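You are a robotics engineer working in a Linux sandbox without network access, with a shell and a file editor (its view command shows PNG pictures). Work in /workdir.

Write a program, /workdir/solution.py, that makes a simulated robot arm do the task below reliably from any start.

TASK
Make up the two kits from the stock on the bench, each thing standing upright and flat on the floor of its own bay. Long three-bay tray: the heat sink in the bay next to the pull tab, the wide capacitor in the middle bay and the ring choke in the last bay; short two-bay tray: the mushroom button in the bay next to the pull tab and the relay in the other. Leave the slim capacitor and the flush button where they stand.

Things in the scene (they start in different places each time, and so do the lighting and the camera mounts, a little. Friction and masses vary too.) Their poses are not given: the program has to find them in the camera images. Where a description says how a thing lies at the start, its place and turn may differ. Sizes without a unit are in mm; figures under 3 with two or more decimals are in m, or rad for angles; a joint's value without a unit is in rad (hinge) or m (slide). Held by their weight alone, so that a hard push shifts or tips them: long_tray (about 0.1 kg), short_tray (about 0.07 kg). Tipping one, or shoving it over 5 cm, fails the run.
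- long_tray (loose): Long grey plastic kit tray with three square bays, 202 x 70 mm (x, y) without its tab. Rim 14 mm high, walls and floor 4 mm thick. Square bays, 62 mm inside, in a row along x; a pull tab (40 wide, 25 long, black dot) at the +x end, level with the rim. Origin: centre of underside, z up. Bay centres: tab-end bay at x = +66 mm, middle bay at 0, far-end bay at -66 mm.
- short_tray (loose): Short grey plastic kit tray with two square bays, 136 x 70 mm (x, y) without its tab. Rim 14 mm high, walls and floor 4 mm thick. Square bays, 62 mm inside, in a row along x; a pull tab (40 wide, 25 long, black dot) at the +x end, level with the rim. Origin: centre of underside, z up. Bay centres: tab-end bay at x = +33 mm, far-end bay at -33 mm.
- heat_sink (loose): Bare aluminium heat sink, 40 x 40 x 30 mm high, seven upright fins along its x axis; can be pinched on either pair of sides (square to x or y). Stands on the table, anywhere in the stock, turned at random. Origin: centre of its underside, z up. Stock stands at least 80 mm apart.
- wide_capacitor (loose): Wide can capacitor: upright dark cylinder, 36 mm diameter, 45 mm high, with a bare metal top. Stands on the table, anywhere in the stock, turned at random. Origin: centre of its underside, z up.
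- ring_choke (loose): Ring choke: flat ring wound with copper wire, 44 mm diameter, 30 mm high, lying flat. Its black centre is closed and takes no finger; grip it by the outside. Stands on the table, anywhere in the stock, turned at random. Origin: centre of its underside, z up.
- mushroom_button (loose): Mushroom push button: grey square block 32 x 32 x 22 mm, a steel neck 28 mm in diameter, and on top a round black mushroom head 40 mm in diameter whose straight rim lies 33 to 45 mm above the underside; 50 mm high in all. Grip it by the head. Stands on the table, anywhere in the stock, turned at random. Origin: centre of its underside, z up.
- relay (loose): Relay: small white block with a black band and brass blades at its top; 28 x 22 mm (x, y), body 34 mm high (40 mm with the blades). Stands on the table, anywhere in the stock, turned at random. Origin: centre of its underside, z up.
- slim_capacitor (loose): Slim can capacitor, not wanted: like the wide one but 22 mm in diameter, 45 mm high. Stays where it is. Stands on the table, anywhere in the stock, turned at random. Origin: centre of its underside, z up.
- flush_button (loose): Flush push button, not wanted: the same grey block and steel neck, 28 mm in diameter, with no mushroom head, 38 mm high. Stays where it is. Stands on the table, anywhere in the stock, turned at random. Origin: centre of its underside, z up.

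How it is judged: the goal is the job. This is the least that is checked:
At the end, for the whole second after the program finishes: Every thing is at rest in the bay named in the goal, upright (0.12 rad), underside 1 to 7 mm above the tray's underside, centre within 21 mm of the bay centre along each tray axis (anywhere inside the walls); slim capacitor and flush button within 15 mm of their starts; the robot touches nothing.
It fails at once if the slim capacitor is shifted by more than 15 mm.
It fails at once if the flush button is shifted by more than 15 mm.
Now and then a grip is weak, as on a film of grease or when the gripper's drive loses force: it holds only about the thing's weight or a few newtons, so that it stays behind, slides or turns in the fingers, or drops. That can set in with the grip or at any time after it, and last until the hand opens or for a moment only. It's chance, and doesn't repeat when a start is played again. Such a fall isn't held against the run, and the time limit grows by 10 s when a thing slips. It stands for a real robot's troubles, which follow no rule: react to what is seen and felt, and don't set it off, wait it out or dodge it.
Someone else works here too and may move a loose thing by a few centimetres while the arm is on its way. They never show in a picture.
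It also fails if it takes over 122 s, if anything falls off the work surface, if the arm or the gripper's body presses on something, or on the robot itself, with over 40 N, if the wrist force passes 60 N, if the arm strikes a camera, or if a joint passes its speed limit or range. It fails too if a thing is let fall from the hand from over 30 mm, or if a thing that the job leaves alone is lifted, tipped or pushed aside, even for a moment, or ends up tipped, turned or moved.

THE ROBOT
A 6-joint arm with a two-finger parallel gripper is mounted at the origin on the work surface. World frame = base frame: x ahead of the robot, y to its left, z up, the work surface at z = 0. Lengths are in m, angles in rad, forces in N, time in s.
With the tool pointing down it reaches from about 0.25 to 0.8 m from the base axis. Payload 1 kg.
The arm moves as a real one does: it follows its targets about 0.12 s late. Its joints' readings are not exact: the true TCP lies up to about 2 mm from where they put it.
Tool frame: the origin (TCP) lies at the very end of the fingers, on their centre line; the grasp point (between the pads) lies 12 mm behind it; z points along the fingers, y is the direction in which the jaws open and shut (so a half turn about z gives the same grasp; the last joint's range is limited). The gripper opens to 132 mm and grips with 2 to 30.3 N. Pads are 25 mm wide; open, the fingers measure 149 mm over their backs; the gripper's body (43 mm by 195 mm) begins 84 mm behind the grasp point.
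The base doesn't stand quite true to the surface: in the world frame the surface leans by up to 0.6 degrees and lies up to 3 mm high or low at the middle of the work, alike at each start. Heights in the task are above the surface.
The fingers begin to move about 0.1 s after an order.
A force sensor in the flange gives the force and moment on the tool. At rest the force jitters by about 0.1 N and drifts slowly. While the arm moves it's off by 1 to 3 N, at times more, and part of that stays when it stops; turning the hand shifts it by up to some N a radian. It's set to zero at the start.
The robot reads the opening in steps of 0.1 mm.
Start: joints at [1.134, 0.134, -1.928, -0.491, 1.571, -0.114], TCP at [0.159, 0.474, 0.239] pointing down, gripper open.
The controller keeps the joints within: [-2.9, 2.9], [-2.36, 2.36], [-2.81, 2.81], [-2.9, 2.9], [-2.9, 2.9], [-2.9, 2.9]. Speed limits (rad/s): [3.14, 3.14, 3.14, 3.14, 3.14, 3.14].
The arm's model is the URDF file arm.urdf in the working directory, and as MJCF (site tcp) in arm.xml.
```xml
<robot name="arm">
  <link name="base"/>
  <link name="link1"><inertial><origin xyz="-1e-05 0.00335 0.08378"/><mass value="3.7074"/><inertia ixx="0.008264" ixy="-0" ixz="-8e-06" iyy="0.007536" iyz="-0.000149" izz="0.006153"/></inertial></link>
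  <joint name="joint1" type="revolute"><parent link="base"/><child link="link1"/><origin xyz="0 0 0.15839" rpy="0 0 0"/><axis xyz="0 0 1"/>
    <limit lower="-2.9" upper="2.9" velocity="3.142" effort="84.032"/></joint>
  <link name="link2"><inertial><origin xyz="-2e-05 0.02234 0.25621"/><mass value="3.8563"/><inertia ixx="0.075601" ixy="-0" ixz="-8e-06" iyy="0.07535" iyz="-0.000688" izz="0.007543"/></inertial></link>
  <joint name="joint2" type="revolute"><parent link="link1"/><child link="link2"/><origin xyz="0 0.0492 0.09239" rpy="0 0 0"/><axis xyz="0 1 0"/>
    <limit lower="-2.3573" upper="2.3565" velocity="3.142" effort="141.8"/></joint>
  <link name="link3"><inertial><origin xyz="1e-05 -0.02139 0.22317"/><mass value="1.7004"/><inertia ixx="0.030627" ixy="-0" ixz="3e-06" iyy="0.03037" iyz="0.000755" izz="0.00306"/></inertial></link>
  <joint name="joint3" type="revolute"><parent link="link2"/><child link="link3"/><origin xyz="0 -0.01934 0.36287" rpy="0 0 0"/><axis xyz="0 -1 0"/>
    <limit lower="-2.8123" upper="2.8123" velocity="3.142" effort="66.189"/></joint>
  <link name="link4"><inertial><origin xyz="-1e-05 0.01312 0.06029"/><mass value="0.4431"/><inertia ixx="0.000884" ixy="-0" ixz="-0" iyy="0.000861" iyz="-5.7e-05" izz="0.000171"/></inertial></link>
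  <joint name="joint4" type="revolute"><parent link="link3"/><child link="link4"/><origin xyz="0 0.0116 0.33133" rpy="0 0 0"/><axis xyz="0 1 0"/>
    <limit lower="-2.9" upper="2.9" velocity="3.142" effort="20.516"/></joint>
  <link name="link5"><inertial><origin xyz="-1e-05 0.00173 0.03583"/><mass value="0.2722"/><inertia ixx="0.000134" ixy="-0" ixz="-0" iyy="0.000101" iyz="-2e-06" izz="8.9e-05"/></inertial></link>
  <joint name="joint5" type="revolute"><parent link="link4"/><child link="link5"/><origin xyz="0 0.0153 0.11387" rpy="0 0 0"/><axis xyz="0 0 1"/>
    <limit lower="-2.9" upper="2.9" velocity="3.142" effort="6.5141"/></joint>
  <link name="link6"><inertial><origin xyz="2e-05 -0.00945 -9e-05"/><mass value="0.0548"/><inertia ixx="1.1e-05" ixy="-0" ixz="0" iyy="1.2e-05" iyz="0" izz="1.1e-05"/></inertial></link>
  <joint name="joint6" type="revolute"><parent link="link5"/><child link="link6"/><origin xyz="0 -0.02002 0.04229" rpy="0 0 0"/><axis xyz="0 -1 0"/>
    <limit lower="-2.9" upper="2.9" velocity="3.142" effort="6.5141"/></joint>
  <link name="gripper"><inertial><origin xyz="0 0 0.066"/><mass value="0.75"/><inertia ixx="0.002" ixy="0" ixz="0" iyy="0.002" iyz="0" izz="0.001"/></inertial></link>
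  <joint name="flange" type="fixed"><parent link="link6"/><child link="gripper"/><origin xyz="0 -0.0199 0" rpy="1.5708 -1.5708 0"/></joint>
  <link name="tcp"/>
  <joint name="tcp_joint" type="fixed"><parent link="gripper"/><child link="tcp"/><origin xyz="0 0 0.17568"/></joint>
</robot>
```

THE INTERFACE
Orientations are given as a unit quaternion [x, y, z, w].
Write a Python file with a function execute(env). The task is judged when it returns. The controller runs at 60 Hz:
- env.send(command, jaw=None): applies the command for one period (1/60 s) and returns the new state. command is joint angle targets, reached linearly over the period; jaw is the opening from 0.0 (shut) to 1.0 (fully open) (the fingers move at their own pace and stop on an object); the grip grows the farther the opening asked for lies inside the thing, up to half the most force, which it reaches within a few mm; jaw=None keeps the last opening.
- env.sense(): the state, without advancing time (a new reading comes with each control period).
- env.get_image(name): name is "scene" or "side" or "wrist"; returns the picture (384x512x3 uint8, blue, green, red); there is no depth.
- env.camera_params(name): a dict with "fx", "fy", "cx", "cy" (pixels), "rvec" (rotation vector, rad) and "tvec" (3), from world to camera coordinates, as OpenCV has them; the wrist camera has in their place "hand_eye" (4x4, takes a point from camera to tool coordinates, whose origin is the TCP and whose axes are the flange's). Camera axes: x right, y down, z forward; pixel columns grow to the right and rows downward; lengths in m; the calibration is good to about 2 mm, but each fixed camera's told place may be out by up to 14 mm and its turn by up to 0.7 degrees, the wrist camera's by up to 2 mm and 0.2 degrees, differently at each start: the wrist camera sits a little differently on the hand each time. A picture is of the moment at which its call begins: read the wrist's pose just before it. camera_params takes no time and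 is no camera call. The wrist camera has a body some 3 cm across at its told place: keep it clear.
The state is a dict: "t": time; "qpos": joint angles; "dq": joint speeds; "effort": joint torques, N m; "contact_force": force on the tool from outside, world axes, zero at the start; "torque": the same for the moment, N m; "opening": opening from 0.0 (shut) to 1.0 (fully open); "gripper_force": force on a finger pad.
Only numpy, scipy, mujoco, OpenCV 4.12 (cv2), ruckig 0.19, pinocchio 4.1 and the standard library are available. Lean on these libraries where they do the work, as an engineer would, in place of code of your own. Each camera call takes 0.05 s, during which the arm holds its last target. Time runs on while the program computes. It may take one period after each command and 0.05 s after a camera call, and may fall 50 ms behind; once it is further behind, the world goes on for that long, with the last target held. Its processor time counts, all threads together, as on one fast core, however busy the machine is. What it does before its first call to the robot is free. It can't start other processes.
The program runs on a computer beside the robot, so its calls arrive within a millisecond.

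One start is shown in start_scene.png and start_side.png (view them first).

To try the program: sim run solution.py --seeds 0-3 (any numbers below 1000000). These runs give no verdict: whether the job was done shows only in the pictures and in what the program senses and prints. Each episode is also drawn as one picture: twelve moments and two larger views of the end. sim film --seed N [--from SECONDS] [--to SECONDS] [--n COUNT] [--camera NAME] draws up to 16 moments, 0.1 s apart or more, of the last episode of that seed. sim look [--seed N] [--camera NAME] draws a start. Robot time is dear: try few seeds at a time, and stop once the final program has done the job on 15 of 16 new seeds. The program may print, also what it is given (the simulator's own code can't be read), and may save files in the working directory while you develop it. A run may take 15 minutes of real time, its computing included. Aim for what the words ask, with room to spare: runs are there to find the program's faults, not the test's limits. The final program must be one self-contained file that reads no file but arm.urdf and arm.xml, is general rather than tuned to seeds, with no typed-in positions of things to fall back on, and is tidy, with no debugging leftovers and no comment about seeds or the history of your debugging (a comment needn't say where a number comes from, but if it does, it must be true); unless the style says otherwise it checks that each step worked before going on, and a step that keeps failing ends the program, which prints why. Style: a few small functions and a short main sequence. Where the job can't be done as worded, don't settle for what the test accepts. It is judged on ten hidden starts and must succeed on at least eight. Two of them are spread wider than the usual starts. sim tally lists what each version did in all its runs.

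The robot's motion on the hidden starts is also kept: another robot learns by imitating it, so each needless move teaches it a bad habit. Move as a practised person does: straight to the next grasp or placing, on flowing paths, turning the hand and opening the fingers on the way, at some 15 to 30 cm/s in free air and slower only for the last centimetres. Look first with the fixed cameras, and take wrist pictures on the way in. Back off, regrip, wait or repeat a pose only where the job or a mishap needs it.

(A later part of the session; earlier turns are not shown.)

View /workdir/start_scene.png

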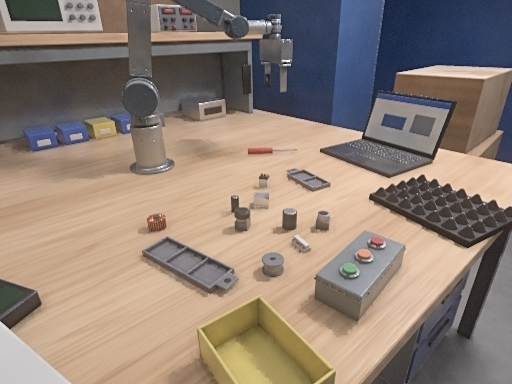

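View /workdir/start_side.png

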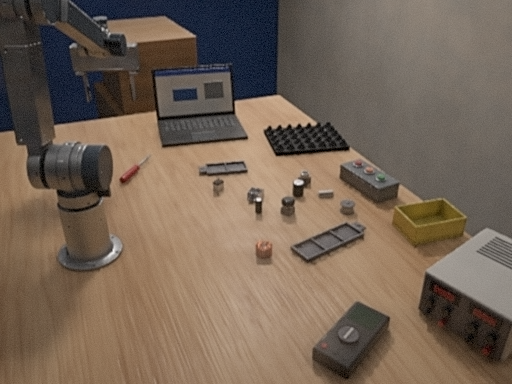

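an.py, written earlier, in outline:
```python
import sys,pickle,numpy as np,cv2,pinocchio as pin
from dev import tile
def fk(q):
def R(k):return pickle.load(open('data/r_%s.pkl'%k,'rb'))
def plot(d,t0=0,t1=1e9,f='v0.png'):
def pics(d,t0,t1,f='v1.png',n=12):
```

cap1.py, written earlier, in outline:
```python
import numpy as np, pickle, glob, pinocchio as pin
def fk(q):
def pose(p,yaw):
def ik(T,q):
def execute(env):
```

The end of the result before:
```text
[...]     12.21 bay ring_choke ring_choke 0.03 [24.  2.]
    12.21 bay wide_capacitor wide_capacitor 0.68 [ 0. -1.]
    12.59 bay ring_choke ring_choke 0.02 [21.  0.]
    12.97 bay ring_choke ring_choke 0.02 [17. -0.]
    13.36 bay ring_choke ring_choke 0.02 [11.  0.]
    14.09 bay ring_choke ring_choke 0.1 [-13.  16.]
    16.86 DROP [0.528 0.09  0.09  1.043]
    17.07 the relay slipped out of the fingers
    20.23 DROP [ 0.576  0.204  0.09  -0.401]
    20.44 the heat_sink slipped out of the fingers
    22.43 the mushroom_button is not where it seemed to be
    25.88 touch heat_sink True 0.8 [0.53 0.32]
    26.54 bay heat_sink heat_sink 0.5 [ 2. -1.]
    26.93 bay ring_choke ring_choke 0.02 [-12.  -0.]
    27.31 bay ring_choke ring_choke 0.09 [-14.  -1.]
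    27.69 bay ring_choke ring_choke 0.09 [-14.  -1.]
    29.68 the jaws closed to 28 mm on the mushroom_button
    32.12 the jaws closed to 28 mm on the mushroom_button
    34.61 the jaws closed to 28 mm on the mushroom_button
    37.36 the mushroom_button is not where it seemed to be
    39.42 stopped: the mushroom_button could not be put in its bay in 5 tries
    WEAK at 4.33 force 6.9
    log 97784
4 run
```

```bash
cd /workdir; python3 - <<'E' 
from an import *
o=[]
for k,ts in[(11094,(6.4,7.1,9.7)),(2910,(12.2,17.1,19.8,24.5,25,28.6)),(97784,(5.6,6,17.5,21,22,28.9,29.3))]:
  d=R(k)
  for t in ts:
    p=min(d['pics'],key=lambda p:abs(p[1]['t']-t));im=p[2].copy();cv2.putText(im,'%d %.2f z%.3f'%(k,p[1]['t'],fk(p[1]['qpos'])[2]),(5,15),0,.5,(0,255,255))
    o.append(im)
cv2.imwrite('v1.png',tile(o,4))
for k,a,b in[(2910,13.5,14.2),(97784,4.1,4.8)]:
  for c,j,s in R(k)['log'][::2]:
    if a<s['t']<b:print(round(s['t'],2),fk(s['qpos'])[2].round(4),round(s['gripper_force'],1),round(s['opening']*132,1))
E
python3 an.py 97784 20 30 >/tmp/o; grep mushr: /tmp/o | cut -c1-120; python3 - <<'E' 
from an import *
o=[]
for k,ts in[(11094,(6.4,7.1,9.7)),(2910,(12.2,17.1,19.8,24.5,25,28.6)),(97784,(5.6,6,17.5,21,22,28.9,29.3))]:
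  d=R(k)
  for t in ts:
    p=min(d['pics'],key=lambda p:abs(p[1]['t']-t));im=p[2].copy();cv2.putText(im,'%d %.2f z%.3f'%(k,p[1]['t'],fk(p[1]['qpos'])[2]),(5,15),0,.5,(0,255,255))
    o.append(im)
cv2.imwrite('v1.png',tile(o,4))
E
```

View /workdir/v1.png

```text
13.53 0.015 0.0 58.7
13.56 0.0152 0.0 52.5
13.59 0.0153 0.0 45.4
13.62 0.0153 15.1 40.1
13.66 0.0153 15.1 40.1
13.69 0.0153 15.1 40.1
13.72 0.0153 15.1 40.1
13.76 0.0153 15.1 40.1
13.79 0.0153 15.1 40.1
13.82 0.0154 8.5 40.0
13.86 0.0156 3.7 40.1
13.89 0.017 3.0 40.1
13.93 0.0199 2.9 40.1
13.96 0.0243 2.8 40.0
13.99 0.0299 2.6 39.8
14.03 0.0364 0.0 34.0
14.11 0.0547 0.0 29.0
14.14 0.0617 0.0 28.6
14.18 0.0686 0.0 28.3
4.14 0.0485 15.1 43.7
4.17 0.0551 15.1 43.7
4.21 0.0613 15.1 43.7
4.24 0.0674 11.9 43.7
4.28 0.0732 7.8 43.8
4.31 0.0783 7.0 43.8
4.34 0.0824 15.2 43.5
4.38 0.0855 15.1 43.5
4.41 0.0875 15.1 43.5
4.44 0.0886 15.1 43.5
4.47 0.0893 15.1 43.5
4.51 0.0902 15.1 43.5
4.54 0.091 15.1 43.5
4.58 0.0914 15.1 43.5
4.66 0.0916 15.2 43.5
4.69 0.0916 15.1 43.5
4.72 0.0915 15.2 43.5
4.76 0.0914 15.1 43.5
4.79 0.0914 15.1 43.5
20.31 mushr:0.47(578,74,0) 
21.68 mushr:0.52(575,76,0) 
23.38 mushr:0.38(575,79,0) 
28.07 mushr:0.50(570,81,0) 
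28.43 mushr:0.53(569,72,0)
```

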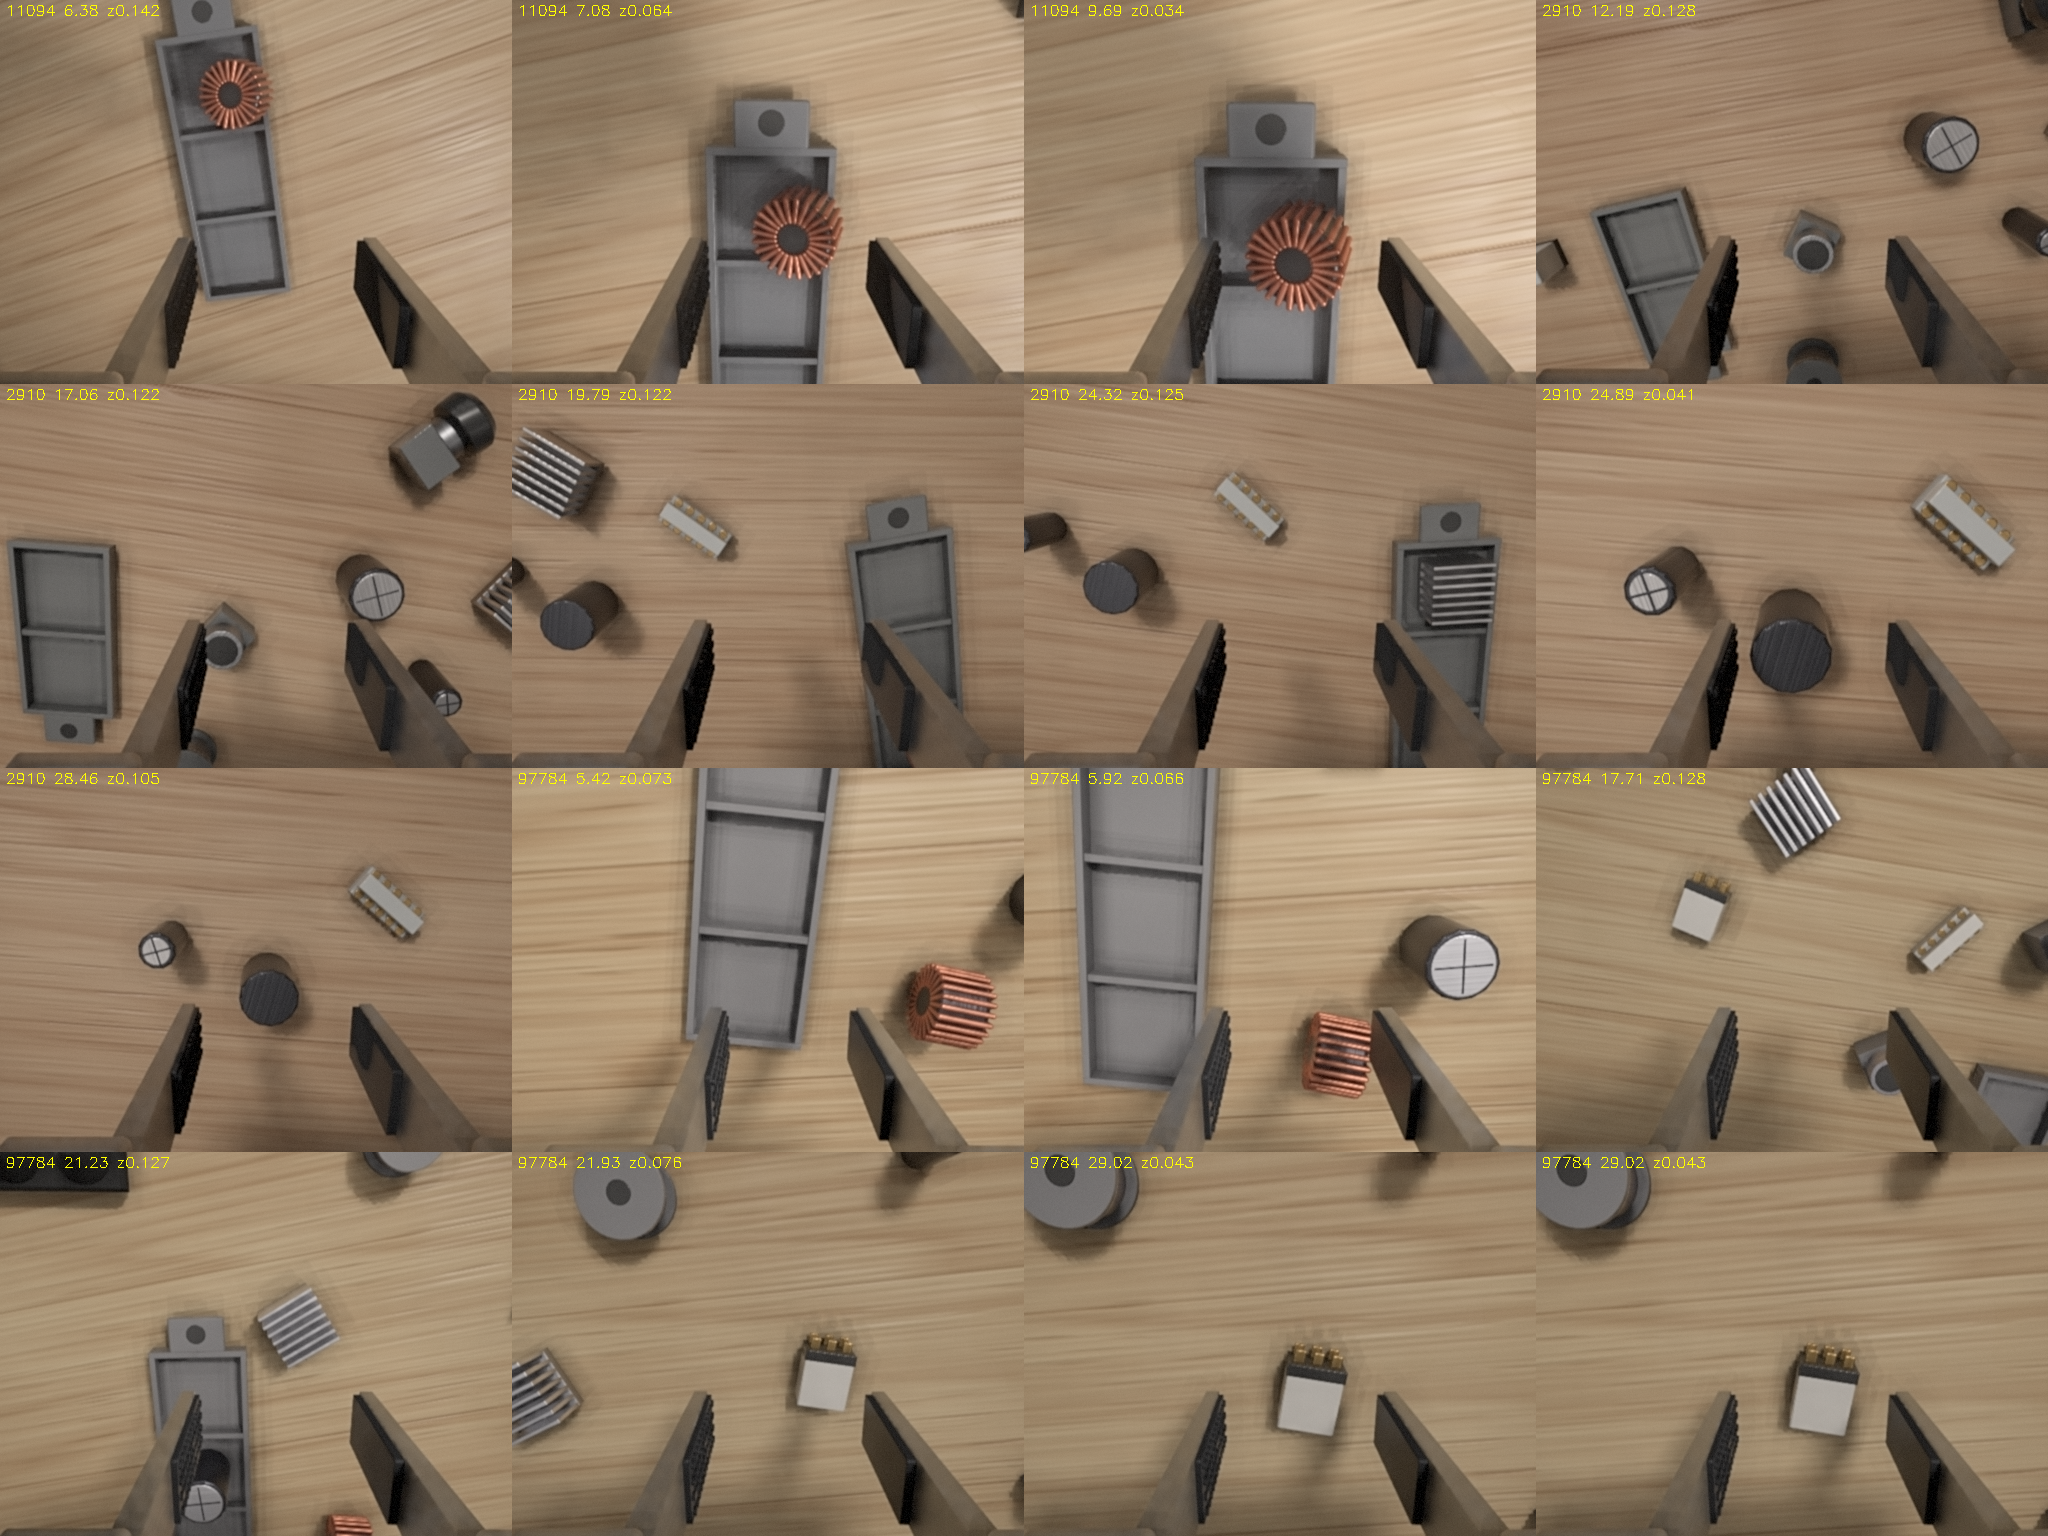

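```bash
cd /workdir; python3 - <<'E'
from cap1 import *
def go(q,A,B):
    worst=0
    for u in np.linspace(0,1,60):
        x=A+(B-A)*u;T=pin.SE3(pin.rpy.rpyToMatrix(np.pi,x[4],x[3]),x[:3].copy());q=ik(T,q)
    fk(q);return q,np.linalg.norm(fk(q).translation-B[:3]),[round(D.oMi[i].translation[2],3) for i in(4,5,6)]
q0=ik(pose([.5,0,.1],0),np.array([0,.4,-1.8,-.6,1.57,0]));A=np.array([.5,0,.1,0,0])
for r in(.33,.5,.7):
  for yaw,t in[(0,32),(90,32),(160,32),(90,-58),(-90,-58)]:
    try:q,e,z=go(q0,A,np.array([r,0,.012,np.radians(yaw),np.radians(t)]));print(r,yaw,t,q.round(2),round(e,4),z)
    except Exception as x:print(r,yaw,t,x)
E
```

```text
0.33 0 32 [-0.13  0.47 -2.22 -0.56  1.5  -0.11] 0.0 [np.float64(0.277), np.float64(0.217), np.float64(0.178)]
0.33 90 32 [ 0.17  0.64 -2.58 -1.55  1.02 -1.37] 0.0 [np.float64(0.211), np.float64(0.199), np.float64(0.178)]
0.33 160 32 [-0.08  1.44 -2.68 -3.09  1.43 -2.91] 0.0 [np.float64(0.114), np.float64(0.173), np.float64(0.178)]
0.33 90 -58 [-0.66  0.55 -2.37 -0.58  2.31 -2.54] 0.0 [np.float64(0.235), np.float64(0.156), np.float64(0.116)]
0.33 -90 -58 [ 0.35  0.68 -2.44 -1.04  0.65  2.18] 0.0 [np.float64(0.202), np.float64(0.147), np.float64(0.116)]
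0.5 0 32 [-0.09  0.75 -1.62 -0.24  1.52 -0.08] 0.0 [np.float64(0.277), np.float64(0.217), np.float64(0.178)]
0.5 90 32 [ 0.11  0.74 -2.07 -1.16  1.02 -1.44] 0.0 [np.float64(0.206), np.float64(0.198), np.float64(0.178)]
0.5 160 32 [-0.05  1.02 -2.28 -2.27  1.41 -2.88] 0.0 [np.float64(0.115), np.float64(0.173), np.float64(0.178)]
0.5 90 -58 [-0.46  0.77 -1.9  -0.49  2.44 -2.32] 0.0 [np.float64(0.216), np.float64(0.151), np.float64(0.116)]
0.5 -90 -58 [ 0.24  0.84 -1.95 -0.85  0.6   2.01] 0.0 [np.float64(0.183), np.float64(0.141), np.float64(0.116)]
0.7 0 32 [-0.07  1.34 -0.4   0.39  1.53 -0.06] 0.0 [np.float64(0.277), np.float64(0.217), np.float64(0.178)]
0.7 90 32 [ 0.08  1.04 -1.3  -0.72  1.01 -1.47] 0.0 [np.float64(0.203), np.float64(0.197), np.float64(0.178)]
0.7 160 32 [-0.03  1.09 -1.63 -1.69  1.4  -2.87] 0.0 [np.float64(0.115), np.float64(0.173), np.float64(0.178)]
0.7 90 -58 [-0.33  1.12 -1.14 -0.2   2.5  -2.15] 0.0 [np.float64(0.199), np.float64(0.146), np.float64(0.116)]
0.7 -90 -58 [ 0.18  1.15 -1.18 -0.49  0.58  1.9 ] 0.0 [np.float64(0.169), np.float64(0.138), np.float64(0.116)]
```

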